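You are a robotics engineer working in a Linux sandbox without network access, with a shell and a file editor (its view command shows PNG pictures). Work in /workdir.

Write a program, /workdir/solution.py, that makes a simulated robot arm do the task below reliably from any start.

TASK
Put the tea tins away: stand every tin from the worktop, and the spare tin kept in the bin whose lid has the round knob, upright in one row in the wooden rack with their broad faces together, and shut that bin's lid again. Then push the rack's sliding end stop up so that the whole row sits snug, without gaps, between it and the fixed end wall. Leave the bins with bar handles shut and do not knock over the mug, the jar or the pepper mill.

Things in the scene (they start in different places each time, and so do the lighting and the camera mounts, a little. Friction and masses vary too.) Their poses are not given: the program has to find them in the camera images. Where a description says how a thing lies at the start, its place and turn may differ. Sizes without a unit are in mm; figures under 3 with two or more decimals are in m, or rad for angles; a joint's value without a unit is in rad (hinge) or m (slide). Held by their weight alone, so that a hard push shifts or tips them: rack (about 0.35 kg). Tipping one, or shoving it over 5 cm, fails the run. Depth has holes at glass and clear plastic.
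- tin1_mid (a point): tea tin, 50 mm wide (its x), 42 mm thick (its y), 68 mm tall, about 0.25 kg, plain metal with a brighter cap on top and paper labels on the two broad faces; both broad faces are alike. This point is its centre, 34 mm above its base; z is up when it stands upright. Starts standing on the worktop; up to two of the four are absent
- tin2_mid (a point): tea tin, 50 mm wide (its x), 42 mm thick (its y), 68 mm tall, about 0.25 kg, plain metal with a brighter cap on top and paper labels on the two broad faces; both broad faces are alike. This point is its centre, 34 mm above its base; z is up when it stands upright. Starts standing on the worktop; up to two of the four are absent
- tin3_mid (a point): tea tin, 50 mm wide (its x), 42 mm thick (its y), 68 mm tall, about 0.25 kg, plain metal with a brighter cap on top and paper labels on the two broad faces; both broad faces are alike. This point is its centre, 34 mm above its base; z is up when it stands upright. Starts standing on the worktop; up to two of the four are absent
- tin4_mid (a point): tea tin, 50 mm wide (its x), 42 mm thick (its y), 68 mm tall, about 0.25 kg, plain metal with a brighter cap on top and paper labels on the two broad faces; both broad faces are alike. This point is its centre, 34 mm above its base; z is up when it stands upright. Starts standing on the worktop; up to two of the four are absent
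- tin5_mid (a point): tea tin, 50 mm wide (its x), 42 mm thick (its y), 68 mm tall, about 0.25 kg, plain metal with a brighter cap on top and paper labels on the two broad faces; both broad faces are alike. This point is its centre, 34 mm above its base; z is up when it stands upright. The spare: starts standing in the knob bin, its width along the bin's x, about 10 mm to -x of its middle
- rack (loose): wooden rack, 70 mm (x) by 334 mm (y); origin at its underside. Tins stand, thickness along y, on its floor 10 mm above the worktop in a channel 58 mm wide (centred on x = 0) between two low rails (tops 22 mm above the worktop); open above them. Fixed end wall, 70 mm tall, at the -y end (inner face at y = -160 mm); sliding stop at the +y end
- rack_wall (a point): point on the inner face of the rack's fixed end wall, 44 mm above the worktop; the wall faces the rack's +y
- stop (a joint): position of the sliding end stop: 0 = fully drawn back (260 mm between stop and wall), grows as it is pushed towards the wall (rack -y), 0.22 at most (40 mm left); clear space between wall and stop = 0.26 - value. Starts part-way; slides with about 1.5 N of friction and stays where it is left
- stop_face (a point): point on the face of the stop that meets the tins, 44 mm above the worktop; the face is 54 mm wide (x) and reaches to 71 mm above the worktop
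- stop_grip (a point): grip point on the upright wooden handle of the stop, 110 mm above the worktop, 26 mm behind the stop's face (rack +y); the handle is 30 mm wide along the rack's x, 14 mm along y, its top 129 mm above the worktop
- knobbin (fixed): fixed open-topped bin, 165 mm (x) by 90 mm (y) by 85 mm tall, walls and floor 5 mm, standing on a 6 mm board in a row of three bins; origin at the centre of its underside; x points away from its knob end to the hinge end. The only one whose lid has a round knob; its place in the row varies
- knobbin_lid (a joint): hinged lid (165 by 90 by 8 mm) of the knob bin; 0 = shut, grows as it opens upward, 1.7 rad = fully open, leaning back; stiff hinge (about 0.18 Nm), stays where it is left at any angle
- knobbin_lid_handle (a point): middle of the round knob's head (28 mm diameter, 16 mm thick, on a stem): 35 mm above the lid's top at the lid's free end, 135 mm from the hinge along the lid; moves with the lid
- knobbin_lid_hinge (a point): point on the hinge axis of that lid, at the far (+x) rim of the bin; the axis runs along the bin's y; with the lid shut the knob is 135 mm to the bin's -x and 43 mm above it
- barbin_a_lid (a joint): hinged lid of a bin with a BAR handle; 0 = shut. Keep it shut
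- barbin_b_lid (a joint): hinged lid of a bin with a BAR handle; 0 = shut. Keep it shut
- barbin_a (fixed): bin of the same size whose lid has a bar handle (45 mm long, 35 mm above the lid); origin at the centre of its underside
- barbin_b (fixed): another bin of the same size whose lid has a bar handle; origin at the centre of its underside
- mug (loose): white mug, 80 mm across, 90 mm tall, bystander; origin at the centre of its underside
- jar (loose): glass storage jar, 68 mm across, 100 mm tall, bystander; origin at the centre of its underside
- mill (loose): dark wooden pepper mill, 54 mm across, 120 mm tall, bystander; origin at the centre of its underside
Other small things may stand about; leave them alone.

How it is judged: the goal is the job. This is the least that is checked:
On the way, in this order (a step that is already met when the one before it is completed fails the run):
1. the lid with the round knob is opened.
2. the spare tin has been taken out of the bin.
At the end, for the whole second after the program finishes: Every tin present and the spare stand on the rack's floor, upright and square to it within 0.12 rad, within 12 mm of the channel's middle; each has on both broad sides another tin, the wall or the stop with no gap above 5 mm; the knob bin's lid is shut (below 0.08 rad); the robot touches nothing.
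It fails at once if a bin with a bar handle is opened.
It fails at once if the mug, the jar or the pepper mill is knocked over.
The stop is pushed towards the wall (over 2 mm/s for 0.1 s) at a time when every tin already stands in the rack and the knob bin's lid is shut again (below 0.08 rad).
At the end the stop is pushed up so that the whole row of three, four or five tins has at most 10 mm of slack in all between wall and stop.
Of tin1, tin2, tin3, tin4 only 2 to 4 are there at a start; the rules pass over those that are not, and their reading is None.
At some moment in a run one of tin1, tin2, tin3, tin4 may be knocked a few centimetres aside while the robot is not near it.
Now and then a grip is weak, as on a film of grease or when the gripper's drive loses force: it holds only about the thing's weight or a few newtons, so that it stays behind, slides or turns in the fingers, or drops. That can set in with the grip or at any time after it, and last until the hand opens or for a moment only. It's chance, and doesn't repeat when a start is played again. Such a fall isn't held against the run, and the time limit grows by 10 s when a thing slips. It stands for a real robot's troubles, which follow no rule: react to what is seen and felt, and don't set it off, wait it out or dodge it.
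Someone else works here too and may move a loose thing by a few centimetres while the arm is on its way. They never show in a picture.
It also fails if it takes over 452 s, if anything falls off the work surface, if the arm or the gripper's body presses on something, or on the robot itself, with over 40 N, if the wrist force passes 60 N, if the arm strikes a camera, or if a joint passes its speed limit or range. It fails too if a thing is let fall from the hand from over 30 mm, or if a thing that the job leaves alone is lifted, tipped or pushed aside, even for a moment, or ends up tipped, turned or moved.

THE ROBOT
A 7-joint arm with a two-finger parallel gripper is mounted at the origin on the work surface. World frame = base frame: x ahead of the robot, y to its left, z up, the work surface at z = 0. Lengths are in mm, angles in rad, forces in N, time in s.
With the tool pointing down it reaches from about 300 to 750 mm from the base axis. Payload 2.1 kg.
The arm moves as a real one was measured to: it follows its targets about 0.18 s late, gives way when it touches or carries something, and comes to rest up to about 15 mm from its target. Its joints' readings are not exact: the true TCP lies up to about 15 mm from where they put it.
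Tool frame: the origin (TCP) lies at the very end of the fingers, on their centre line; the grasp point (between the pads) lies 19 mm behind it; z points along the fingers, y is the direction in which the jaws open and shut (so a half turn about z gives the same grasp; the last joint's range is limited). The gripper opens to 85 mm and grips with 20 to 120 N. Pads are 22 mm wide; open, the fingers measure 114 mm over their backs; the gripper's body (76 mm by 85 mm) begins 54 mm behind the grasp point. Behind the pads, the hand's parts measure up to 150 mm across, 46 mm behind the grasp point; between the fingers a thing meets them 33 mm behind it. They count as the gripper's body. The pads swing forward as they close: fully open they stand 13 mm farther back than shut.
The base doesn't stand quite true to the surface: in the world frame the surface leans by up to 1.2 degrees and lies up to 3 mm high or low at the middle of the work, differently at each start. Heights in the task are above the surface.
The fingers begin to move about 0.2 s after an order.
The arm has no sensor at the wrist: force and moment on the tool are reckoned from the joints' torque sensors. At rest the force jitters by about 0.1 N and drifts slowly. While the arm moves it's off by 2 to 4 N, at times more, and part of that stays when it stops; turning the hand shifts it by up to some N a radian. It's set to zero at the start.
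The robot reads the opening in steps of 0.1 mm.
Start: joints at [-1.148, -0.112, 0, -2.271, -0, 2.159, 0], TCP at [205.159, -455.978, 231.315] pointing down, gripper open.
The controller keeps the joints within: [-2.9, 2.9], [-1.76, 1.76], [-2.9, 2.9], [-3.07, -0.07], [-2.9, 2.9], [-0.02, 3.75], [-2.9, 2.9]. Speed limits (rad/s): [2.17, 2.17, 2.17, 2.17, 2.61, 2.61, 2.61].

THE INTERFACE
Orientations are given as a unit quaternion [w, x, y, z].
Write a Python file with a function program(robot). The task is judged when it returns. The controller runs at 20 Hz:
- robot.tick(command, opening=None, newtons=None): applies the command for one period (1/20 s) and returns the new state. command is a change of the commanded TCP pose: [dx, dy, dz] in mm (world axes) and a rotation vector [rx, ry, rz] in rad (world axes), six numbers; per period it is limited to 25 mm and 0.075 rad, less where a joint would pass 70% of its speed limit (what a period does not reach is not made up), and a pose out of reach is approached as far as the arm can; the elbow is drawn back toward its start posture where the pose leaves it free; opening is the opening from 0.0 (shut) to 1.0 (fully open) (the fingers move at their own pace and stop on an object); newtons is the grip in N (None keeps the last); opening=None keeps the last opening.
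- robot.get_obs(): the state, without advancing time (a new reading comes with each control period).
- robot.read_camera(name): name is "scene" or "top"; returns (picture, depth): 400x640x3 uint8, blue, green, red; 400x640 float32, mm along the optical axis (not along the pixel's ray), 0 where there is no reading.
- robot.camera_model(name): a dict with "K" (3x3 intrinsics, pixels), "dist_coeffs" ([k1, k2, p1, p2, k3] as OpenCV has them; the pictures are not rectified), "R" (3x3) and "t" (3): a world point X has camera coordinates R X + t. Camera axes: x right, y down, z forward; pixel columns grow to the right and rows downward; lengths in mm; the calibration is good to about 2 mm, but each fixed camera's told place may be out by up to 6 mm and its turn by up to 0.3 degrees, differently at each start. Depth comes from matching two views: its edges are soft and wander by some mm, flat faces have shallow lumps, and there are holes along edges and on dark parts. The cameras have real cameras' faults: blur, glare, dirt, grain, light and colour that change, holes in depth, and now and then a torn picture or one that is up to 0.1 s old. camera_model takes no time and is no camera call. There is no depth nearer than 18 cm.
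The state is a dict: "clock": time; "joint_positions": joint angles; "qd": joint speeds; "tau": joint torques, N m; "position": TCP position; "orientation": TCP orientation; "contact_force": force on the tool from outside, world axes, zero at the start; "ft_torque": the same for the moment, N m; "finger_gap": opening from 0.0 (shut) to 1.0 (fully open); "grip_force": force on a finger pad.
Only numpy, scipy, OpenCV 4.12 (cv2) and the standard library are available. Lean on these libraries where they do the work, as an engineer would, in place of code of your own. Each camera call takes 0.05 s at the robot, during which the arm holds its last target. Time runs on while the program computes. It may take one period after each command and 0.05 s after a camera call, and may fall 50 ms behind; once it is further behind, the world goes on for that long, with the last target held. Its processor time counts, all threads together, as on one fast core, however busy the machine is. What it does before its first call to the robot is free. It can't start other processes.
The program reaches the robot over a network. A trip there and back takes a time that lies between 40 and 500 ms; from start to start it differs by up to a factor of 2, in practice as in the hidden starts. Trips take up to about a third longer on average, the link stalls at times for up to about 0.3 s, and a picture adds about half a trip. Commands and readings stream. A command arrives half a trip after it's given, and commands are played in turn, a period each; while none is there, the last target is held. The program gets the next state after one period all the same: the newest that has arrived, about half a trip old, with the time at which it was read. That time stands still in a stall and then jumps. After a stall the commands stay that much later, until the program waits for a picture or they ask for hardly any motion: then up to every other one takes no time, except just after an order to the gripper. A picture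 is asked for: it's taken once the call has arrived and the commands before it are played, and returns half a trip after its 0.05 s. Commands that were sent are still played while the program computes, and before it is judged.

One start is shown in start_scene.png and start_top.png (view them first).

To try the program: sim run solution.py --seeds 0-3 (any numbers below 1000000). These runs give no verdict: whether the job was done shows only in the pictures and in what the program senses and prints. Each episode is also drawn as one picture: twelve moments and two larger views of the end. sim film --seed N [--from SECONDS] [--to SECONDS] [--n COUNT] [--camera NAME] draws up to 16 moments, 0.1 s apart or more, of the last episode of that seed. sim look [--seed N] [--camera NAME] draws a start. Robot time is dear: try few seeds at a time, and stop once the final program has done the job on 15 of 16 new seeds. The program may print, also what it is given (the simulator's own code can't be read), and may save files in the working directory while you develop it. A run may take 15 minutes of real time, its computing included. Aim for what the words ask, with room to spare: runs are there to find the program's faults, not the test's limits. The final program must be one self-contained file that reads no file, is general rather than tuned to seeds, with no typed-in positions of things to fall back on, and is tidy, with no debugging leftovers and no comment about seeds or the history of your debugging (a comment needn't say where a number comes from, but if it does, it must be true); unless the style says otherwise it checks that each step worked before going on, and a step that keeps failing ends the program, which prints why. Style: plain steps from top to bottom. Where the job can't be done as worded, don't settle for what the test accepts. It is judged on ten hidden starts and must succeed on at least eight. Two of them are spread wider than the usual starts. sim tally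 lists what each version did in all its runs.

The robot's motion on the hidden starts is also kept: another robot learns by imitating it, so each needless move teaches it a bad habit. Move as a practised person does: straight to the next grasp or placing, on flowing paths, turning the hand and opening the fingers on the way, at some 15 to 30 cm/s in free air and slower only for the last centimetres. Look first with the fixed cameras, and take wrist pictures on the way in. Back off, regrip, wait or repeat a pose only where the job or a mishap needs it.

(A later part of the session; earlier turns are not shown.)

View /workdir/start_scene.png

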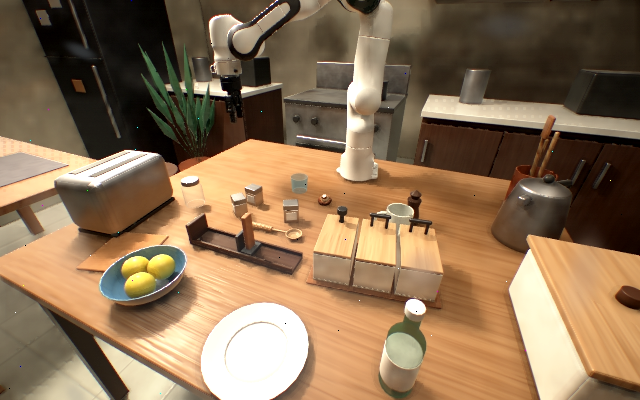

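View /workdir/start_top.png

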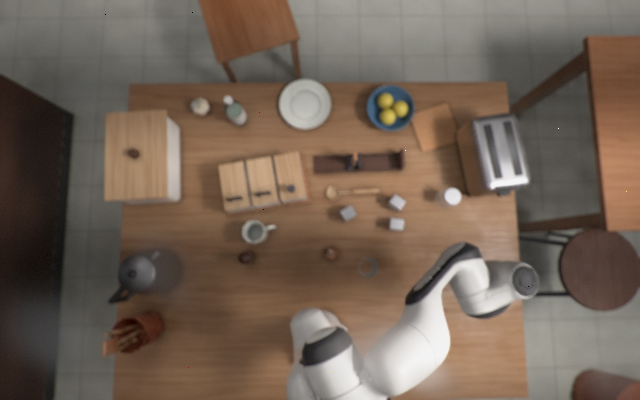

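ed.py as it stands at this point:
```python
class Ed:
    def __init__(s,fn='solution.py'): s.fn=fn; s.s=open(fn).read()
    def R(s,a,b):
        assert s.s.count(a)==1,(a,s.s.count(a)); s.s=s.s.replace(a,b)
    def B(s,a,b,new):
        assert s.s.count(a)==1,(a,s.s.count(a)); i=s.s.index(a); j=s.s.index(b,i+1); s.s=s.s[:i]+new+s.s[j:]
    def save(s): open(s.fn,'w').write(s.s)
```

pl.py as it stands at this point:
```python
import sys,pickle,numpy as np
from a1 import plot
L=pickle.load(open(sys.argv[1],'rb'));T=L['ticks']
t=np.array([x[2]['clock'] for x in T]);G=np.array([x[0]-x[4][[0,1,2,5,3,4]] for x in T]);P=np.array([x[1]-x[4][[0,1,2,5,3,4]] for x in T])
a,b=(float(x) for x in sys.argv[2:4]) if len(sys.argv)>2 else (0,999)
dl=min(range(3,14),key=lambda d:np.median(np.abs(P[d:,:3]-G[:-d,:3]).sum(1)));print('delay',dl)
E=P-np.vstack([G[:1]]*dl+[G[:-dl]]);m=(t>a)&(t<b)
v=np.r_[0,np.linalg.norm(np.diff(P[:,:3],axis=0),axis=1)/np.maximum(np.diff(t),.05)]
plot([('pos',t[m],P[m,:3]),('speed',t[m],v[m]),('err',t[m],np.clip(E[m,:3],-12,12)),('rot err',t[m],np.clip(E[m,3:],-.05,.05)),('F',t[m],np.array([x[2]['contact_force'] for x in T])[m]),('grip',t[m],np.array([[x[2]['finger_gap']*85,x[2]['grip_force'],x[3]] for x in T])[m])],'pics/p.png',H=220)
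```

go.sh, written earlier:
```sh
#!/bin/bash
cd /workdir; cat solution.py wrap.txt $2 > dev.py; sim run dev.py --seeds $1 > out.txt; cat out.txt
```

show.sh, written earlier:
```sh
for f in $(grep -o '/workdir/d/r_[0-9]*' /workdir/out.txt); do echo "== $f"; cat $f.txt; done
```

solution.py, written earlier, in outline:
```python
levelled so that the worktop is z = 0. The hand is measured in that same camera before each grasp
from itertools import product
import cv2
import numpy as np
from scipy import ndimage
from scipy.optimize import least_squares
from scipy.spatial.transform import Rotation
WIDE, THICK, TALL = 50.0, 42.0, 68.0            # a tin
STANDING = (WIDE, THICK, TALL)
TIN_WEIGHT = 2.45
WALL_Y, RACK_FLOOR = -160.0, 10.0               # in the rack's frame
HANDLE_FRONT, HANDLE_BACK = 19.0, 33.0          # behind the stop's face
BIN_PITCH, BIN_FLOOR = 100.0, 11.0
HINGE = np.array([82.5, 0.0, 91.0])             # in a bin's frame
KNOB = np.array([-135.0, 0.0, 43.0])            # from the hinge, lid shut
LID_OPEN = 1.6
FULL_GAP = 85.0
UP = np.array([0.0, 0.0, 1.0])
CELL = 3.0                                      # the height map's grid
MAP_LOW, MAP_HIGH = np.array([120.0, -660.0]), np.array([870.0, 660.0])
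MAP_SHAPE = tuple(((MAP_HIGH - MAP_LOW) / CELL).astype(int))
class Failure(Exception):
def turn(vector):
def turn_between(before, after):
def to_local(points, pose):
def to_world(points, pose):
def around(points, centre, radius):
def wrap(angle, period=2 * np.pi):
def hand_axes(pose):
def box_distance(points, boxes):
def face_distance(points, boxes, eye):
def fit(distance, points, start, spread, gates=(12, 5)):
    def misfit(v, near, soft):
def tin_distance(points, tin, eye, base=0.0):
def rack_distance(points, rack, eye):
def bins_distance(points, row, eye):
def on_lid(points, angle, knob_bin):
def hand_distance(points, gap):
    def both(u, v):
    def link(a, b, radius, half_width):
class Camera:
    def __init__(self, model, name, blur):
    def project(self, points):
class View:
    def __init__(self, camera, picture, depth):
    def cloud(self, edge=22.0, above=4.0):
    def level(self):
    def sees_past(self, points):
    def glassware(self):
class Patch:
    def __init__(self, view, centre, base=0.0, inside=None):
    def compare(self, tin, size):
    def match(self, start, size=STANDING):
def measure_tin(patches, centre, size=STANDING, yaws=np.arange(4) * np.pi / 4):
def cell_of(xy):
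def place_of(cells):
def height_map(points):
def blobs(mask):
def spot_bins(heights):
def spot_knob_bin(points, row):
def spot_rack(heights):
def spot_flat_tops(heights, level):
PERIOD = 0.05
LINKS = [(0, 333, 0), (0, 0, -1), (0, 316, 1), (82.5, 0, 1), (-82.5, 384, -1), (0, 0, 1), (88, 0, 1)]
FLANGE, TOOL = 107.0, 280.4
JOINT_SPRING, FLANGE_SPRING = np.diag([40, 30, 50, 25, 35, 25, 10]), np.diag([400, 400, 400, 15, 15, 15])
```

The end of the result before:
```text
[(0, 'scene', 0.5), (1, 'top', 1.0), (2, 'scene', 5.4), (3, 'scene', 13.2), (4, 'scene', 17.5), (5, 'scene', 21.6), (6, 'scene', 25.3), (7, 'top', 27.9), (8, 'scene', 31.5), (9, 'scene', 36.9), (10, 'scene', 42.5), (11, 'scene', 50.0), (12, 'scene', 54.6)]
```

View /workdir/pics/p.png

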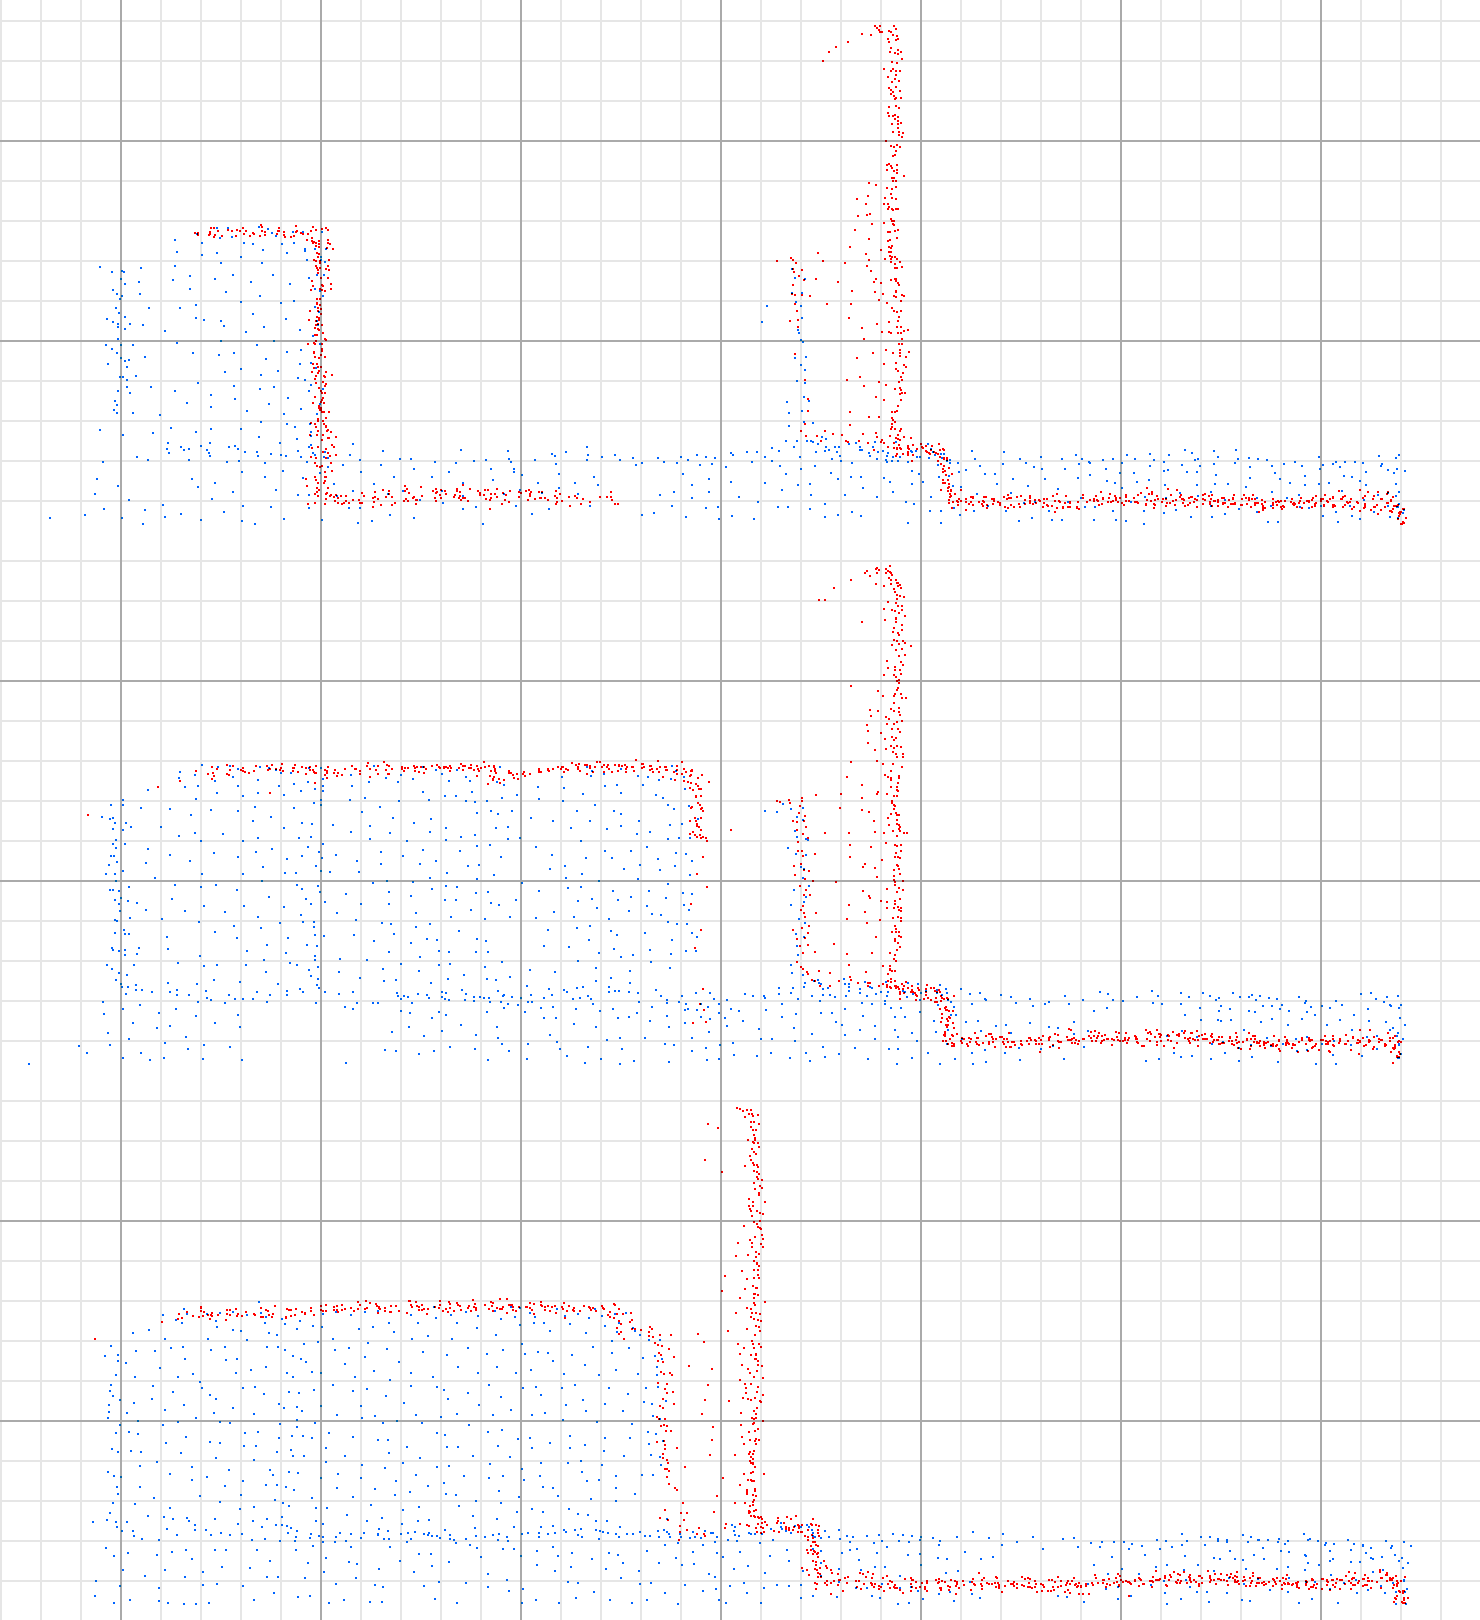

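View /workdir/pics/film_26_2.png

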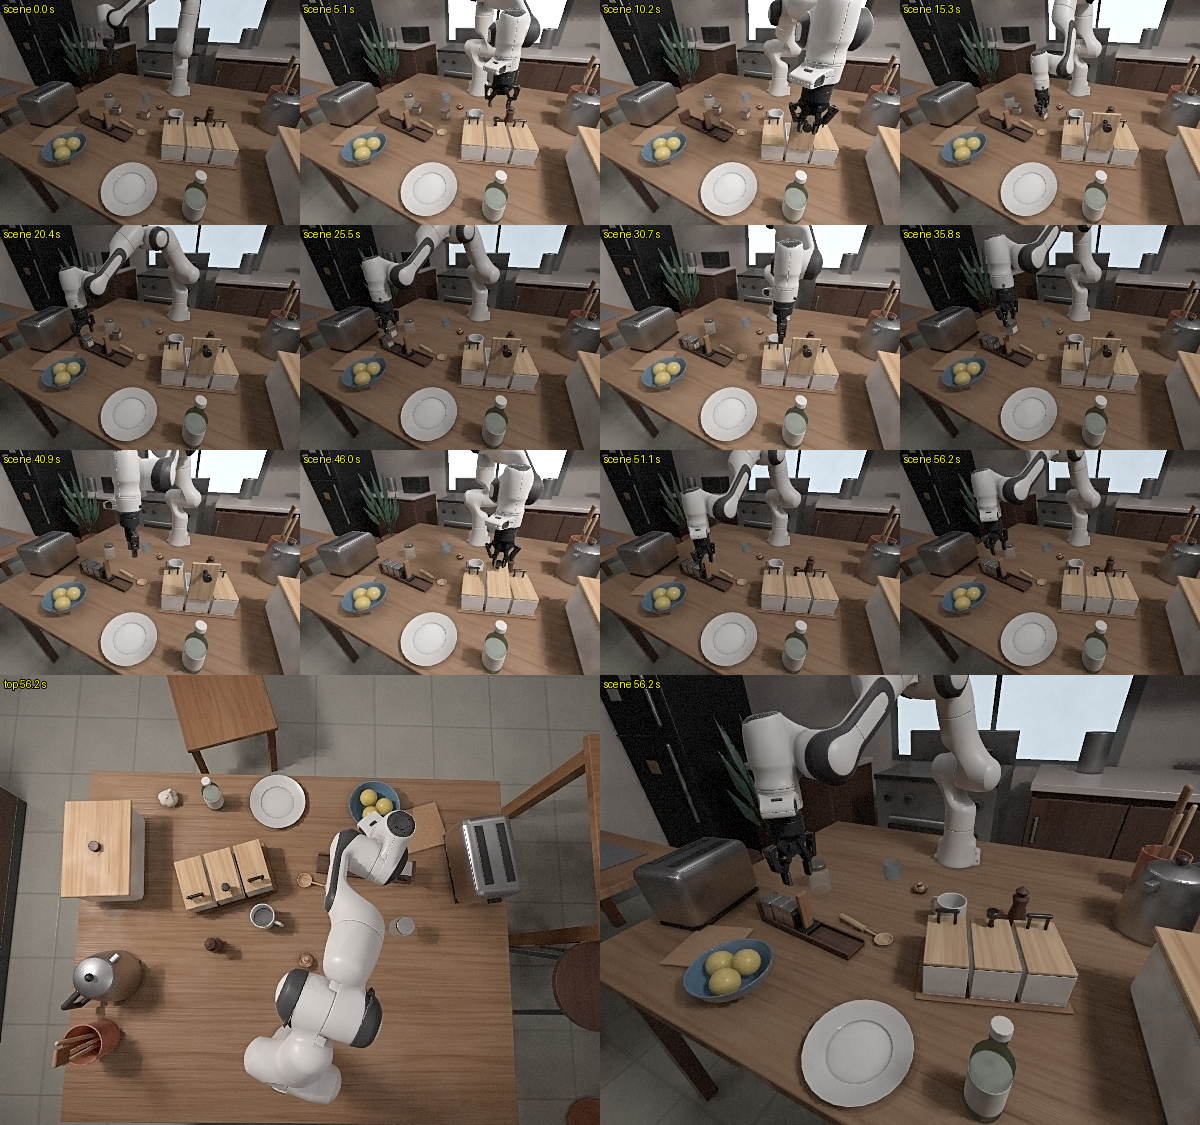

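```bash
cd /workdir; python3 - <<'E'
from ed import Ed
e=Ed()
e.R("elbow_bend(poses[-1])) / TURNING","elbow_bend(poses[-1])) / 0.85")
e.R("280.0, 150.0, 55.0, 1.15","280.0, 150.0, 55.0, 1.05")
e.R("""np.abs(np.array(self.state["qd"])[[1, 3]]).max() < 0.02""","""np.abs(kinematics(self.joints)[3][:3] @ self.state["qd"]).max() < 0.012""")
e.R("(13, gap / 2 + 32, 48)","(13, gap / 2 + 32, 53)")
e.B("    def wait_for_grip","    def release",'''    def wait_for_grip(self):
        """Wait until the fingers have stopped; returns the gap. A grip that feels weak is taken afresh."""
        for tries_left in (1, 0):
            gaps = [self.gap()]
            while len(gaps) < 50:
                self.tick()
                gaps.append(self.gap())
                if gaps[-1] < 3 or self.state["grip_force"] > 0.5 * self.newtons and gaps[-2] - gaps[-1] < 0.4:
                    return self.gap()
                if len(gaps) > 8 and gaps[0] - gaps[-9] > 3 and gaps[-9] - gaps[-1] < 0.4:
                    break
            if tries_left:
                self.release(self.gap() + 12)
                self.settle()
                self.shut(self.newtons)
        return self.gap()

''')
e.B("    def see_row_end","    def see_held_tin",'''    def see_row_end(self):
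        """Measure the far face of the last tin in the rack; False if none stands there."""
        points = around(self.points, self.rack, 190)
        x, y, z = to_local(points, self.rack).T
        between = (np.abs(x) < 32) & (y > WALL_Y + 3) & (y < WALL_Y + self.rack[3] - 1) & (z < RACK_FLOOR + TALL + 5)
        tops = np.sort(y[between & (z > RACK_FLOOR + TALL - 4)])
        if len(tops) < 25:
            return self.stowed == 0
        start = np.r_[to_world([0, tops[-5] + 2 - THICK / 2, 0], self.rack)[:2], self.rack[2]]
        points = points[between & (z > 26) & (y > tops[-5] - THICK + 6)]
        tin = fit(lambda p, v: tin_distance(p, v, self.scene.eye, RACK_FLOOR), points, start, (4, 4, 0.03), (8, 4))
        self.row_end = to_local([*tin[:2], 0], self.rack)[1] + THICK / 2
        return True

''')
e.R("> THICK + 18","> THICK + 13")
e.R("""            down = slot(held, 1, -4)
            arm.move([(slot(held, 7, TALL + 6), STEADY), (slot(held, 7, 24), STEADY), (slot(held, 6, 7), GENTLE),""","""            down = slot(held, 0, -3)
            arm.move([(slot(held, 6, TALL + 6), STEADY), (slot(held, 6, 32), STEADY), (slot(held, 0, 12), 80.0),""")
e.R("down[2] < 10","down[2] < 9")
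e.R("self.slide_stop(self.total * THICK + 36, 1.5)","self.slide_stop(min(self.row_end - WALL_Y + (self.total - self.stowed) * THICK + 36, 255), 1.5)")
e.R("""            self.holding = False
            self.arm.release(74.0)
""","""            if self.holding:
                raise Failure("lost")
""")
e.save()
e=Ed('wrap.txt');e.R("self.opening, self.error.copy())","self.opening, self.error.copy(), self.rubbing.copy(), self.joints.copy(), self.felt_load.copy())");e.save()
E
./go.sh 3-10 | grep -v drawn; sh show.sh | grep -E "==|settle|STOP|row_end|False|held|spare" | awk '!/row_end/ || p!=$5 {print} /row_end/{p=$5}'
```

```text
seed 3: ran (78.25 s, 1.77 s of it while the program computed)
  peaks (forces smoothed over 0.04 s; joint_speed as a share of its limit): {'wrist_N': 10.85, 'joint_speed': 0.58}; upsets: ['tin1 was moved 25 mm at 3.7 s', 'tin4 knocked at 48.0 s']
  printed:
    /workdir/d/r_24709088.pkl
    slack 0.9613360208171002
seed 4: ran (67.05 s, 1.26 s of it while the program computed)
  peaks (forces smoothed over 0.04 s; joint_speed as a share of its limit): {'wrist_N': 12.7, 'joint_speed': 0.59}
  printed:
    /workdir/d/r_24707818.pkl
    slack 0.13429192814365365
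seed 5: ran (75.32 s, 1.61 s of it while the program computed)
  peaks (forces smoothed over 0.04 s; joint_speed as a share of its limit): {'wrist_N': 12.6, 'joint_speed': 0.52}; upsets: ['tin4 knocked at 60.0 s']
  printed:
    /workdir/d/r_24707884.pkl
    slack 3.348110909722891
seed 6: ran (76.69 s, 1.77 s of it while the program computed)
  peaks (forces smoothed over 0.04 s; joint_speed as a share of its limit): {'wrist_N': 10.77, 'joint_speed': 0.44}; upsets: ['tin1 knocked at 30.4 s']
  printed:
    /workdir/d/r_24707810.pkl
    Stopped: a tin could not be brought to the rack
seed 7: ran (63.6 s, 1.56 s of it while the program computed)
  peaks (forces smoothed over 0.04 s; joint_speed as a share of its limit): {'wrist_N': 10.29, 'joint_speed': 0.56}; upsets: ['tin3 knocked at 31.2 s']
  printed:
    /workdir/d/r_24793067.pkl
    slack -0.3473857368596782
seed 8: ran (99.09 s, 1.87 s of it while the program computed)
  peaks (forces smoothed over 0.04 s; joint_speed as a share of its limit): {'wrist_N': 11.15, 'joint_speed': 0.41}; upsets: ['tin1 was moved 16 mm at 19.0 s', 'tin4 knocked at 21.4 s']
  printed:
    /workdir/d/r_24806968.pkl
    slack 54.84559789444069
seed 9: ran (64.87 s, 1.52 s of it while the program computed)
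  peaks (forces smoothed over 0.04 s; joint_speed as a share of its limit): {'wrist_N': 10.13, 'joint_speed': 0.53}; upsets: ['rack was moved 22 mm at 12.0 s', 'tin4 knocked at 41.5 s']
  printed:
    /workdir/d/r_24807706.pkl
    slack 0.7485060155688359
seed 10: ran (80.68 s, 1.56 s of it while the program computed)
  peaks (forces smoothed over 0.04 s; joint_speed as a share of its limit): {'wrist_N': 11.08, 'joint_speed': 0.55}; upsets: ['tin2 knocked at 16.8 s']
  printed:
    /workdir/d/r_24816586.pkl
    slack 2.3189082656916753
8 run
== /workdir/d/r_24709088
  9.7 settle None track [ 0.6  -5.58  0.86 -0.11 -0.56  0.57] F [-3.6  -3.47  1.08] 26.96 
 17.7 see_held_tin [ 2.55  0.31 -0.8   0.02] cpu 0.01
 19.4 settle None track [-1.18  1.42  1.5   0.19 -0.37  0.08] F [-0.88 -1.71  0.68] 48.9 
 22.4 see_row_end True 44.58 42 cpu 0.00
 26.6 see_held_tin [-1.51  0.33 -2.63  0.01] cpu 0.01
 28.3 settle None track [-2.27 -0.71  3.16  0.46 -0.49  0.08] F [-2.58 -0.94  2.3 ] 48.9 
 31.0 see_row_end True 87.9 84 cpu 0.00
 34.9 see_held_tin [-2.91  0.42 -1.99 -0.03] cpu 0.01
 36.5 settle None track [-0.81  2.63  2.47 -0.46  0.57 -0.04] F [-1.77  1.02  2.11] 49.11 
 39.7 see_row_end True 129.82 126 cpu 0.00
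 44.3 see_held_tin [-0.78 -0.13 -3.5  -0.  ] cpu 0.01
 45.9 settle None track [-1.17  0.43  3.53  0.48 -0.91  0.04] F [-1.31  0.38  1.31] 50.03 
 46.7 find_spare [424.65 363.39   0.94] 
 48.4 see_row_end True 184.0 168 cpu 0.00
 51.1 settle None track [ 0.56  0.21 -1.74 -0.03  0.37  0.02] F [ 0.85 -3.26  9.06] 29.22 
 59.2 see_held_tin [-2.91  0.28  5.46 -0.01] cpu 0.01
 60.9 settle None track [-0.49  1.5   2.   -0.11  0.24 -0.08] F [-1.89 -0.77  4.95] 49.0 
 69.0 settle None track [ 0.34  4.95  3.   -0.23  0.45 -0.63] F [-6.81 -1.09  9.72] 26.96 
 72.0 see_row_end True 228.84 210 cpu 0.00
 74.9 settle None track [-0.2   3.05 -1.93 -0.14  0.41 -0.2 ] F [-1.97  3.91  7.48] 29.22 
== /workdir/d/r_24707818
  9.3 settle None track [-0.85 -4.65  1.94 -0.2  -0.52  0.6 ] F [ 4.51 -2.51  3.66] 26.96 
 12.9 see_row_end True 0.0 0 cpu 0.00
 16.8 see_held_tin [-2.38  1.31 -2.87 -0.01] cpu 0.00
 18.5 settle None track [ 1.38  4.13  2.62 -0.44  1.43 -0.59] F [-0.18  2.38  5.37] 49.0 
 21.0 see_row_end True 45.86 42 cpu 0.00
 24.8 see_held_tin [ 0.25  0.47 -2.77  0.  ] cpu 0.00
 26.4 settle None track [ 0.92  2.85  2.69 -0.22  0.53 -0.17] F [-0.03  3.99  0.68] 49.0 
 29.4 see_row_end True 90.2 84 cpu 0.01
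 33.7 see_held_tin [-1.41  0.57 -1.8  -0.04] cpu 0.01
 35.4 settle None track [ 0.3   1.65  2.71 -0.48  0.41 -0.04] F [-0.75  3.65  4.5 ] 48.9 
 36.1 find_spare [480.09 315.63   0.31] 
 37.8 see_row_end True 132.92 126 cpu 0.01
 40.6 settle None track [ 0.33  0.19 -1.32  0.54 -0.6  -0.24] F [ 2.44 -0.65  7.72] 29.22 
 48.8 see_held_tin [-3.34 -0.15  6.56 -0.03] cpu 0.00
 50.5 settle None track [-0.    1.84  2.6  -0.61  1.01 -0.18] F [-1.58  2.64  4.14] 48.7 
 58.0 settle None track [ 4.04  5.98  3.27  0.23  0.61 -1.41] F [7.73 1.59 2.67] 26.86 
 61.0 see_row_end True 176.23 168 cpu 0.00
 63.8 settle None track [ 0.13  4.03 -1.32  0.07 -0.46  0.15] F [ 7.21  9.77 11.11] 29.22 
== /workdir/d/r_24707884
  9.7 settle None track [-1.13 -4.61  0.52 -0.01 -1.04  0.47] F [-3.66 -5.47  2.8 ] 26.96 
 13.3 see_row_end True 0.0 0 cpu 0.00
 17.1 see_held_tin [-0.53  0.74 -2.22  0.02] cpu 0.01
 18.7 settle None track [ 0.88  0.79  2.64  0.15 -0.33  0.09] F [0.84 0.06 2.77] 48.9 
 20.8 see_row_end True 44.71 42 cpu 0.00
 24.2 see_held_tin [ 0.51 -0.02  0.02  0.01] cpu 0.00
 25.8 settle None track [ 1.1   2.8   0.95  0.35  0.06 -0.  ] F [1.28 0.09 1.84] 48.9 
 28.3 see_row_end True 89.62 84 cpu 0.00
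 32.1 see_held_tin [-1.53  0.52 -0.5  -0.02] cpu 0.00
 33.7 settle None track [-0.56  1.72  1.88 -0.57  0.49 -0.04] F [ 1.39 -0.13  1.06] 48.9 
 36.4 see_row_end True 133.58 126 cpu 0.00
 40.8 see_held_tin [-0.12  2.26  0.28 -0.01] cpu 0.01
 42.5 settle None track [-0.27  0.55  1.69 -0.79  0.39 -0.02] F [-0.62 -0.48  3.98] 48.9 
 43.2 find_spare [444.98 392.86   0.3 ] 
 44.8 see_row_end True 174.39 168 cpu 0.00
 47.5 settle None track [ 0.37 -0.86 -1.52  0.67 -1.   -0.13] F [ 5.46 -1.72  6.82] 29.22 
 56.8 see_held_tin [-8.78 -0.27  5.2  -0.03] cpu 0.01
 58.5 settle None track [ 0.44  1.89  2.18 -0.35  0.72 -0.25] F [ 1.24 -0.03  4.49] 48.7 
 66.2 settle None track [ 4.06  6.81  3.47  0.43  0.95 -1.46] F [-2.54 -2.59  4.67] 26.86 
 69.3 see_row_end True 218.72 210 cpu 0.00
 72.0 settle None track [-0.05  4.21 -1.81  0.1  -0.11  0.05] F [ 2.29 -1.66  8.57] 29.22 
== /workdir/d/r_24707810
  8.9 settle None track [-1.39 -4.48  1.32 -1.41 -0.51  0.56] F [-8.77 -4.24  3.02] 26.96 
 12.2 see_row_end True 0.0 0 cpu 0.00
 16.3 see_held_tin [-5.76  1.39 -2.41 -0.01] cpu 0.01
 18.1 settle None track [ 1.65  3.38  2.   -0.48  0.92 -0.57] F [-0.37 -1.22  1.  ] 48.9 
 20.4 see_row_end True 46.57 42 cpu 0.01
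 24.0 see_held_tin [-0.46  1.55 -1.52 -0.04] cpu 0.01
 25.6 settle None track [-0.16  1.36  2.53 -0.5   0.42 -0.08] F [0.35 0.55 3.47] 48.9 
 27.6 see_row_end True 89.07 84 cpu 0.00
 31.1 settle None track [ 2.22  0.05 -1.76  0.42 -0.14 -0.37] F [ 2.13 -2.96  7.76] 29.22 
 38.2 see_held_tin [-1.64  1.02 -1.47 -0.02] cpu 0.01
 39.8 settle None track [ 0.39  0.42  2.01 -0.31  0.1   0.05] F [-1.82 -1.7   1.91] 49.11 
 42.7 see_row_end True 188.82 126 cpu 0.00
 47.1 see_held_tin [-1.83  0.64 -1.67 -0.03] cpu 0.01
 48.8 settle None track [ 1.21  3.26  2.08 -0.18  0.41 -0.07] F [-1.91  1.01  5.05] 48.9 
 49.5 find_spare [554.81 171.38   0.39] 
 51.2 see_row_end True 230.31 168 cpu 0.00
 53.6 settle None track [ 0.19 -1.58 -1.99  0.54 -0.84  0.1 ] F [ 2.52 -2.88  9.  ] 29.22 
 60.0 settle None track [ 0.02 -2.55 -2.    0.26 -0.81  0.19] F [ 0.92 -2.33  7.07] 29.22 
 66.5 settle None track [ 0.1  -1.29 -2.    0.27 -0.82  0.16] F [ 0.79 -0.36  8.14] 29.22 
 73.0 settle None track [-0.02 -0.32 -2.06 -0.34 -0.21  0.19] F [ 2.41 -0.57  8.22] 29.22 
== /workdir/d/r_24793067
  9.5 settle None track [-1.64 -4.1   1.71 -0.92 -0.44  0.49] F [-6.35 -0.75  2.67] 26.86 
 12.9 see_row_end True 0.0 0 cpu 0.00
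 17.5 see_held_tin [ 0.06  0.33  0.32 -0.03] cpu 0.00
 19.3 settle None track [ 0.52  4.3   0.25 -0.39  1.34 -0.7 ] F [ 0.57 -2.09 -0.41] 48.9 
 21.7 see_row_end True 48.28 42 cpu 0.00
 25.7 see_held_tin [ 1.02  0.83 -0.72 -0.02] cpu 0.00
 27.4 settle None track [-0.68  1.55  1.98 -0.29  0.21 -0.06] F [-0.14 -2.17  1.37] 48.9 
 30.5 see_row_end True 92.13 84 cpu 0.00
 35.0 see_held_tin [-3.14  1.33 -2.77 -0.01] cpu 0.01
 36.7 settle None track [-1.12 -0.41  1.78 -0.48 -0.3   0.15] F [-1.49 -1.36  4.24] 48.9 
 37.5 find_spare [565.51 155.5    0.37] 
 40.3 see_row_end True 131.13 126 cpu 0.00
 45.1 see_held_tin [-4.66  0.73  5.73  0.  ] cpu 0.01
 46.9 settle None track [-0.15  0.79  3.01  0.15 -0.29  0.07] F [-1.31 -1.76  2.34] 48.59 
 54.8 settle None track [ 2.58  3.93  3.12  0.24 -0.04 -0.92] F [-8.78  3.01  6.63] 26.86 
 57.5 see_row_end True 174.56 168 cpu 0.00
 60.2 settle None track [ 0.05  2.81 -1.33  0.35 -0.9   0.03] F [-3.4   3.38  7.41] 29.22 
== /workdir/d/r_24806968
  9.5 settle None track [-1.81 -3.96  0.48  0.11 -1.31  0.46] F [3.77 1.46 1.77] 26.96 
 13.0 see_row_end True 0.0 0 cpu 0.00
 17.9 see_held_tin [-1.8   0.65 -2.41  0.03] cpu 0.00
 19.6 settle None track [ 0.95  3.82  2.62 -0.47  0.92 -0.66] F [-2.12  3.48  1.52] 49.0 
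 22.0 see_row_end True 114.61 42 cpu 0.00
 27.7 settle None track [ 2.07  0.14 -1.58  0.32 -0.23 -0.27] F [0.75 0.22 7.11] 29.22 
 34.8 see_held_tin [ 1.09  1.38 -1.2  -0.  ] cpu 0.00
 36.4 settle None track [-0.41  0.76  2.8  -0.82  0.21 -0.15] F [-2.5   3.27  1.46] 48.9 
 38.9 see_row_end True 160.73 84 cpu 0.01
 42.8 see_held_tin [-1.66  0.27 -3.84 -0.03] cpu 0.00
 44.4 settle None track [-0.87  0.77  3.09 -0.56  0.29 -0.02] F [-2.55  4.53  3.07] 49.11 
 45.2 find_spare [552.11 231.45  -0.09] 
 47.0 see_row_end True 202.02 126 cpu 0.00
 49.5 settle None track [ 0.86 -2.32 -1.88  0.19 -0.92  0.04] F [-2.97  1.19  8.5 ] 29.22 
 57.1 settle None track [ 0.45 -1.94 -2.1  -0.21  0.07  0.1 ] F [-3.54  0.19 10.99] 29.22 
 65.1 settle None track [ 0.42 -1.15 -1.91  0.25 -0.55  0.06] F [-1.84  2.6  10.34] 29.22 
 72.7 settle None track [ 0.51 -1.46 -1.89  0.35 -0.57  0.05] F [-1.99  1.01  9.25] 29.22 
 80.1 see_held_tin [-1.8   0.53  5.81 -0.01] cpu 0.00
 81.8 settle None track [ 0.12  1.21  2.77  0.19 -0.21  0.04] F [-2.14  2.83  2.03] 48.7 
 89.2 settle None track [ 4.6   4.91  4.22  0.43  0.28 -1.35] F [6.57 1.24 7.06] 26.86 
 92.2 see_row_end True 245.73 168 cpu 0.00
 95.6 settle None track [-1.48 -0.03 -2.34  0.12 -0.35  0.25] F [-1.09  7.58  6.65] 29.22 
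== /workdir/d/r_24807706
  9.2 settle None track [-1.07 -3.11  1.78  0.13 -0.62  0.3 ] F [-4.79  2.54  2.62] 26.86 
 12.7 see_row_end True 0.0 0 cpu 0.00
 16.2 see_held_tin [ 0.21 -0.1  -1.75  0.01] cpu 0.01
 17.8 settle None track [-0.01  2.78  3.42 -0.27  0.51 -0.26] F [-2.21 -0.53  3.67] 48.9 
 20.5 see_row_end True 45.51 42 cpu 0.00
 24.3 see_held_tin [-1.17  0.46 -1.82 -0.02] cpu 0.01
 25.9 settle None track [-1.09  0.29  2.37 -0.64  0.18  0.  ] F [-2.22 -1.62  0.25] 48.9 
 29.0 see_row_end True 87.21 84 cpu 0.00
 33.5 see_held_tin [-2.2   0.48 -2.89 -0.  ] cpu 0.01
 35.1 settle None track [-0.99  0.5   3.26 -0.89 -1.61  0.38] F [-1.   -0.01  1.82] 49.0 
 35.8 find_spare [546.39 193.93   0.6 ] 
 37.5 see_row_end True 128.59 126 cpu 0.00
 40.3 settle None track [ 0.52 -0.68 -1.83  0.69 -1.1  -0.  ] F [-0.26 -4.06  6.24] 29.22 
 47.0 see_held_tin [-5.06 -0.44  4.82 -0.02] cpu 0.01
 48.7 settle None track [ 0.1   1.55  3.64 -0.5   0.6  -0.08] F [-2.52 -0.91  2.86] 48.7 
 56.3 settle None track [ 1.57  4.12  4.14 -0.38 -0.12 -0.76] F [-5.66  5.65  4.22] 26.86 
 58.9 see_row_end True 189.21 168 cpu 0.01
 61.6 settle None track [-0.4   2.57 -1.09  0.3  -0.92 -0.03] F [-5.3   8.06  6.42] 29.22 
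== /workdir/d/r_24816586
 10.1 settle None track [-2.41 -3.5   2.8  -0.78 -0.35  0.99] F [-2.43 -3.89  2.65] 26.96 
 13.9 see_row_end True 0.0 0 cpu 0.00
 17.9 see_held_tin [-0.17 -0.19 -3.96  0.02] cpu 0.01
 19.6 settle None track [ 0.7   3.07  3.22 -0.4   0.8  -0.41] F [-1.52  0.77  2.65] 49.0 
 22.2 see_row_end True 46.16 42 cpu 0.01
 26.3 see_held_tin [ 3.62  0.42 -3.57 -0.04] cpu 0.01
 28.0 settle None track [-0.12  2.16  4.42 -0.34  0.33 -0.01] F [-0.47  0.97  3.08] 48.9 
 31.4 see_row_end True 89.09 84 cpu 0.00
 36.2 see_held_tin [-3.32  1.46 -1.81 -0.01] cpu 0.01
 37.9 settle None track [ 0.77  1.36  2.83 -0.25  0.25 -0.11] F [-1.99  1.83  1.83] 48.9 
 40.0 see_row_end True 132.09 126 cpu 0.00
 43.2 settle None track [ 0.41  0.33 -1.5   0.13  0.37 -0.34] F [ 1.85 -2.01  7.97] 29.22 
 50.6 see_held_tin [-1.92 -0.39 -1.82 -0.01] cpu 0.01
 52.3 settle None track [ 0.02  0.41  2.39 -0.06 -0.25  0.06] F [0.67 0.38 2.2 ] 49.11 
 53.1 find_spare [522.2  386.69  -0.03] 
 56.7 see_row_end True 175.96 168 cpu 0.00
 61.8 see_held_tin [-0.87 -0.03  5.38  0.  ] cpu 0.00
 63.5 settle None track [-0.46  1.8   3.94 -0.17  0.37  0.07] F [-1.49  1.53  4.45] 48.9 
 71.3 settle None track [ 4.95  4.18  3.7   0.41  0.19 -1.81] F [ 2.04 -1.51  2.62] 26.86 
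 74.4 see_row_end True 220.72 210 cpu 0.00
 77.3 settle None track [ 0.06  4.12 -1.18  0.3  -0.98  0.26] F [4.22 4.34 9.01] 29.22
```

```bash
cd /workdir; tail -22 d/r_24806968.txt; grep -A12 "12.7 see_hand" d/r_24807706.txt; grep "see_rack" d/r_24807706.txt | head -3; python3 pl.py d/r_24806968.pkl 90 100;  sim film --seed 8 --from 92.5 --to 97 --n 8
```

View /workdir/pics/p.png

```text
 80.1 see_held_tin [-1.8   0.53  5.81 -0.01] cpu 0.00
 80.1 see_rack True [ 580.06 -171.5     8.97  255.97] [ 86  64 452] cpu 0.01
 80.1 see_row_end True 201.38 126 cpu 0.00
 81.8 settle None track [ 0.12  1.21  2.77  0.19 -0.21  0.04] F [-2.14  2.83  2.03] 48.7 
 82.1 place True 1.58 
 82.1 >> swing_lid 0.0
 85.1 see_hand True [-6.11  7.76 -9.72  1.34  3.76 -2.72] track [-0.4   0.74 -3.61  0.19 -0.25  0.39] cpu 0.02
 85.1 see_lid None 1.58 cpu 0.00
 86.7 wait_for_grip 26.86 25.39 track [ 2.98  0.44  0.01  0.46 -1.41 -1.38] 
 89.2 settle None track [ 4.6   4.91  4.22  0.43  0.28 -1.35] F [6.57 1.24 7.06] 26.86 
 89.5 swing_lid None 0.0 
 89.5 >> slide_stop 167.0 5.0
 92.2 see_hand True [-2.65  8.89 -8.55  1.11  1.89 -2.96] track [-0.73 -2.72 -1.55  0.34 -0.92  0.49] cpu 0.02
 92.2 see_rack True [ 580.   -170.97    8.97  255.36] [ 82  67 434] cpu 0.01
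 92.2 see_lid None -0.0 cpu 0.00
 92.2 see_row_end True 245.73 168 cpu 0.00
 93.7 wait_for_grip 29.22 50.97 track [ 0.52 -0.39 -2.05  0.37 -0.62  0.14] 
 95.6 settle None track [-1.48 -0.03 -2.34  0.12 -0.35  0.25] F [-1.09  7.58  6.65] 29.22 
 95.9 slide_stop None -0.0 
 97.3 see_hand True [-0.79  7.61 -7.94  0.76  1.33 -3.14] track [-2.07  1.75  0.77  0.41  0.02  0.05] cpu 0.02
 97.3 see_rack True [ 584.15 -225.27    8.86  222.85] [ 59 206 302] cpu 0.10
 97.3 see_row_end True 220.71 168 cpu 0.00
 12.7 see_hand True [-9.91  6.34 -7.87  0.7   1.44 -0.82] track [-0.2  -2.66 -2.09  0.38 -0.84  0.29] cpu 0.02
 12.7 see_rack True [643.69 -91.09   6.5  148.4 ] [129 227 445] cpu 0.03
 12.7 see_row_end True 0.0 0 cpu 0.00
 12.7 see_tin_again True [528.04 -74.32   0.2 ] cpu 0.02
 14.2 wait_for_grip 48.9 62.13 track [ 0.6   0.14 -1.42  0.39 -0.47 -0.1 ] 
 14.2 pick 34 1.58 
 14.2 >> place 34
 16.2 see_hand True [ -9.58   9.61 -10.23   2.13   2.04  -0.97] track [-1.45 -1.71 -2.04  0.19 -1.07  0.79] cpu 0.02
 16.2 see_held_tin [ 0.21 -0.1  -1.75  0.01] cpu 0.01
 16.2 see_rack True [643.38 -90.7    6.38 148.6 ] [144 189 482] cpu 0.02
 16.2 see_row_end True 0.0 0 cpu 0.00
 17.8 settle None track [-0.01  2.78  3.42 -0.27  0.51 -0.26] F [-2.21 -0.53  3.67] 48.9 
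 18.1 place True 1.58 
  0.8 see_rack True [662.66 -80.55   6.77 148.63] [134 289 493] cpu 0.02
 12.7 see_rack True [643.69 -91.09   6.5  148.4 ] [129 227 445] cpu 0.03
 16.2 see_rack True [643.38 -90.7    6.38 148.6 ] [144 189 482] cpu 0.02
delay 7
picture: /workdir/pics/part_2_8.png
```

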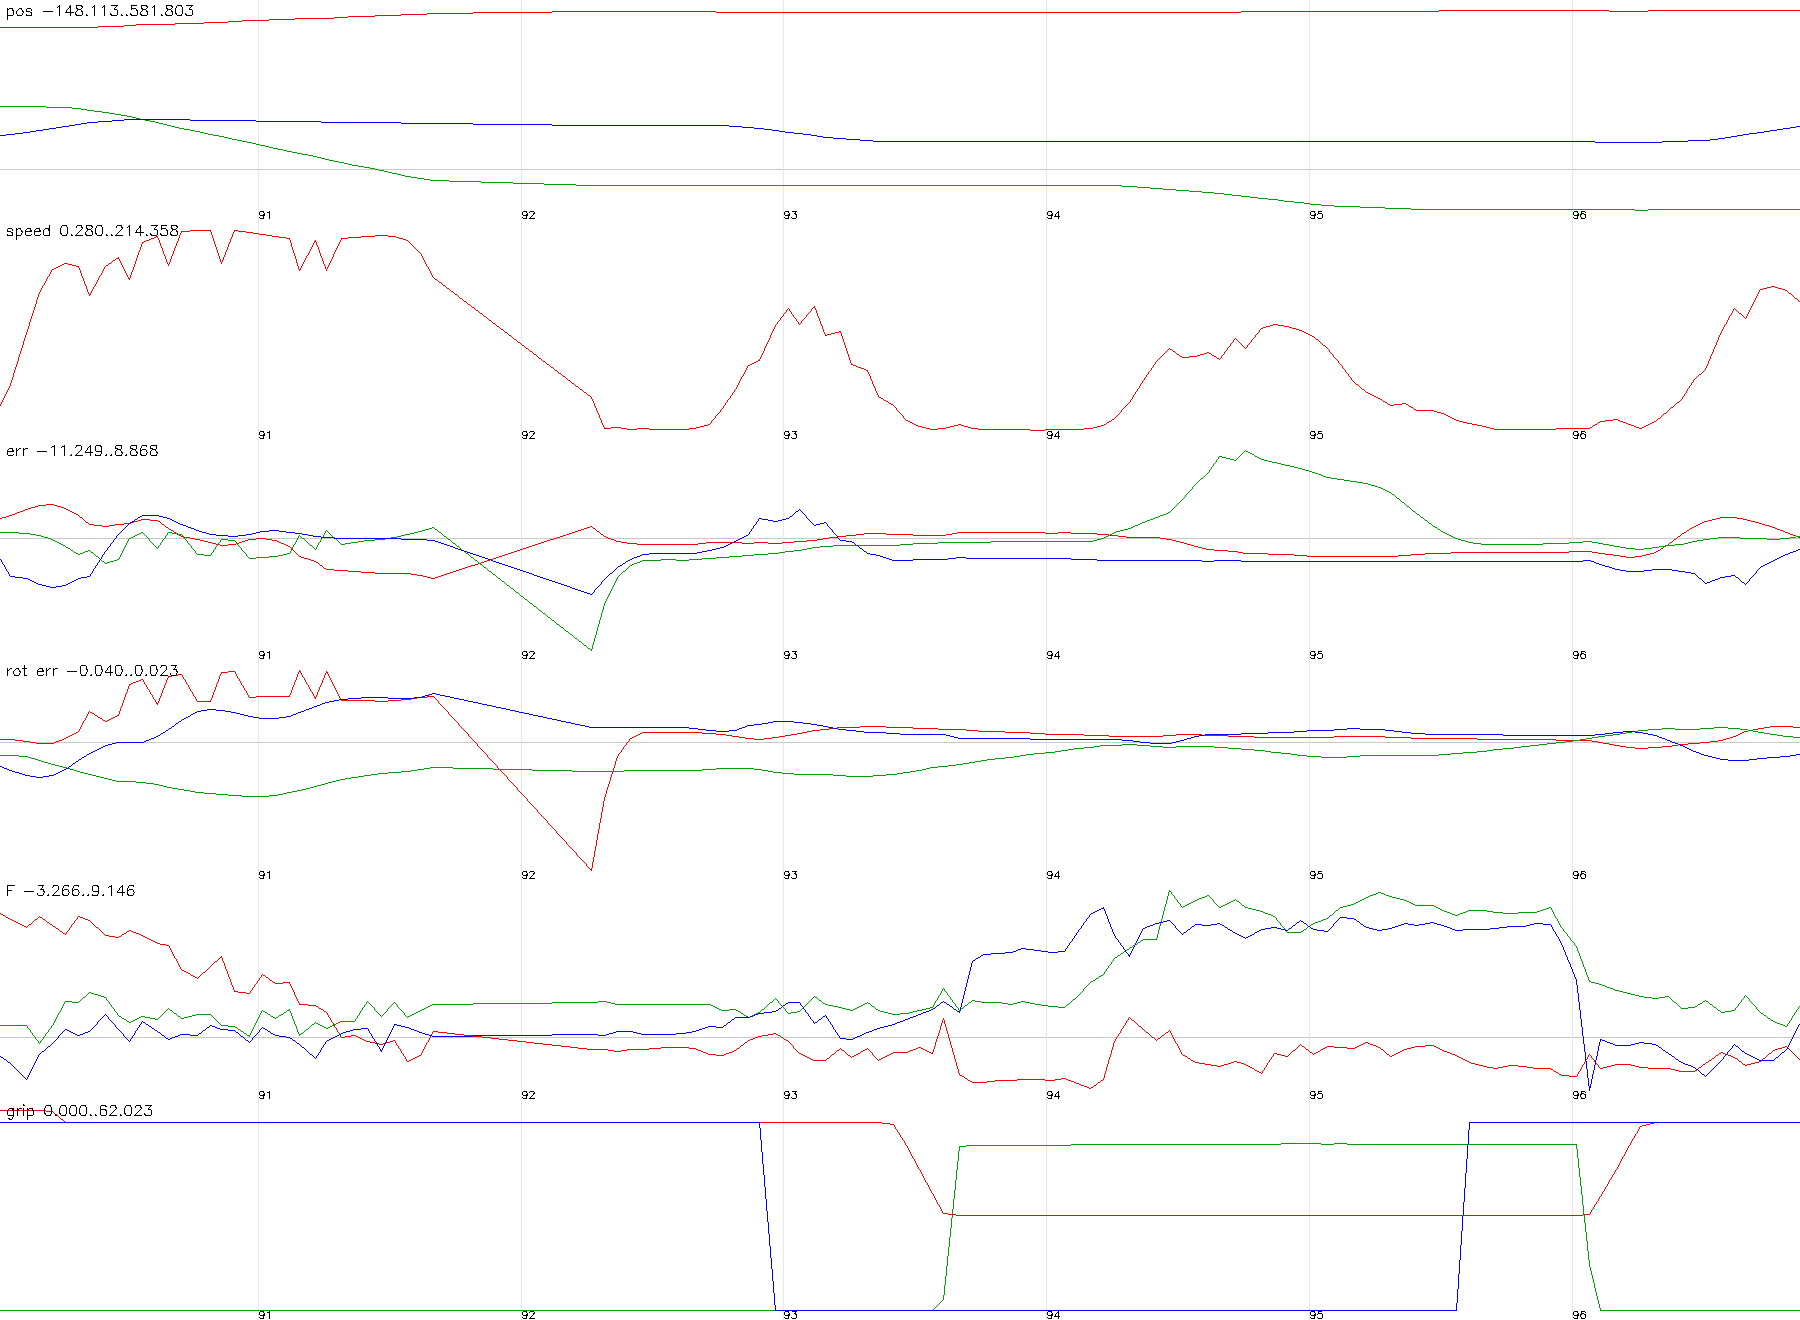

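```bash
cd /workdir; cat > reg.py <<'E'
from solution import *
import pickle,glob
np.set_printoptions(precision=2,suppress=True,linewidth=200)
A=[];B=[]
for f in sorted(glob.glob('d/r_*.pkl')):
    L=pickle.load(open(f,'rb'));T=L['ticks']
    t=np.array([x[2]['clock'] for x in T]);gf=np.array([x[2]['grip_force'] for x in T]);gap=np.array([x[2]['finger_gap']*85 for x in T]);op=np.array([x[3] for x in T])
    w=[(round(t[i],1),round(gf[i],1),round(gap[i],1)) for i in range(20,len(T)) if op[i-20:i+1].max()==0 and gf[i]<15 and gf[i-10:i].max()>20]
    if w: print(f,w[:10])
    if len(T[0])<6: continue
    for n,im,d,st,pose,R,eye,k in L['pics'][2:]:
        if n!='scene' or k+3>=len(T): continue
        g,p,s,o,err,rub,q,load=T[k-1]
        e=T[k+2][1]-T[k+2][4][[0,1,2,5,3,4]]-(g-err[[0,1,2,5,3,4]])
        _,_,F,J=kinematics(q);M=J@np.linalg.inv(JOINT_SPRING+F.T@FLANGE_SPRING@F);M[:3]*=1000;M[3:]*=200;e=e[[0,1,2,4,5,3]]*[1,1,1,200,200,200]
        A.append(np.c_[M*np.maximum(rub,0),M*np.minimum(rub,0),M@J[:3].T@load,np.eye(6)]);B.append(e)
A=np.vstack(A);b=np.concatenate(B);print(np.mean(B,0),np.std(B,0))
x=np.linalg.solve(A.T@A+np.diag([20]*15+[1]*6),A.T@b);print(-x[:7],-x[7:14],-x[14],x[15:]);print((b-A@x).reshape(-1,6).std(0))
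E
python3 reg.py
```

```text
d/r_24493530.pkl [(np.float64(22.5), np.float64(5.2), np.float64(49.7)), (np.float64(22.6), np.float64(5.1), np.float64(49.7)), (np.float64(22.6), np.float64(5.1), np.float64(49.7)), (np.float64(22.6), np.float64(5.0), np.float64(49.7))]
[-0.48  0.37 -1.94 -0.61  0.57  0.46] [1.04 1.6  1.6  1.14 0.54 0.41]
[-0.04 -0.73  0.01  0.22  0.36  0.17  0.07] [-0.12 -0.29 -0.19 -0.12  0.09 -0.23 -0.03] 0.09060763266381268 [-0.3   0.95 -0.07 -0.31 -0.43 -0.03]
[0.93 1.25 1.29 0.9  0.5  0.38]
```

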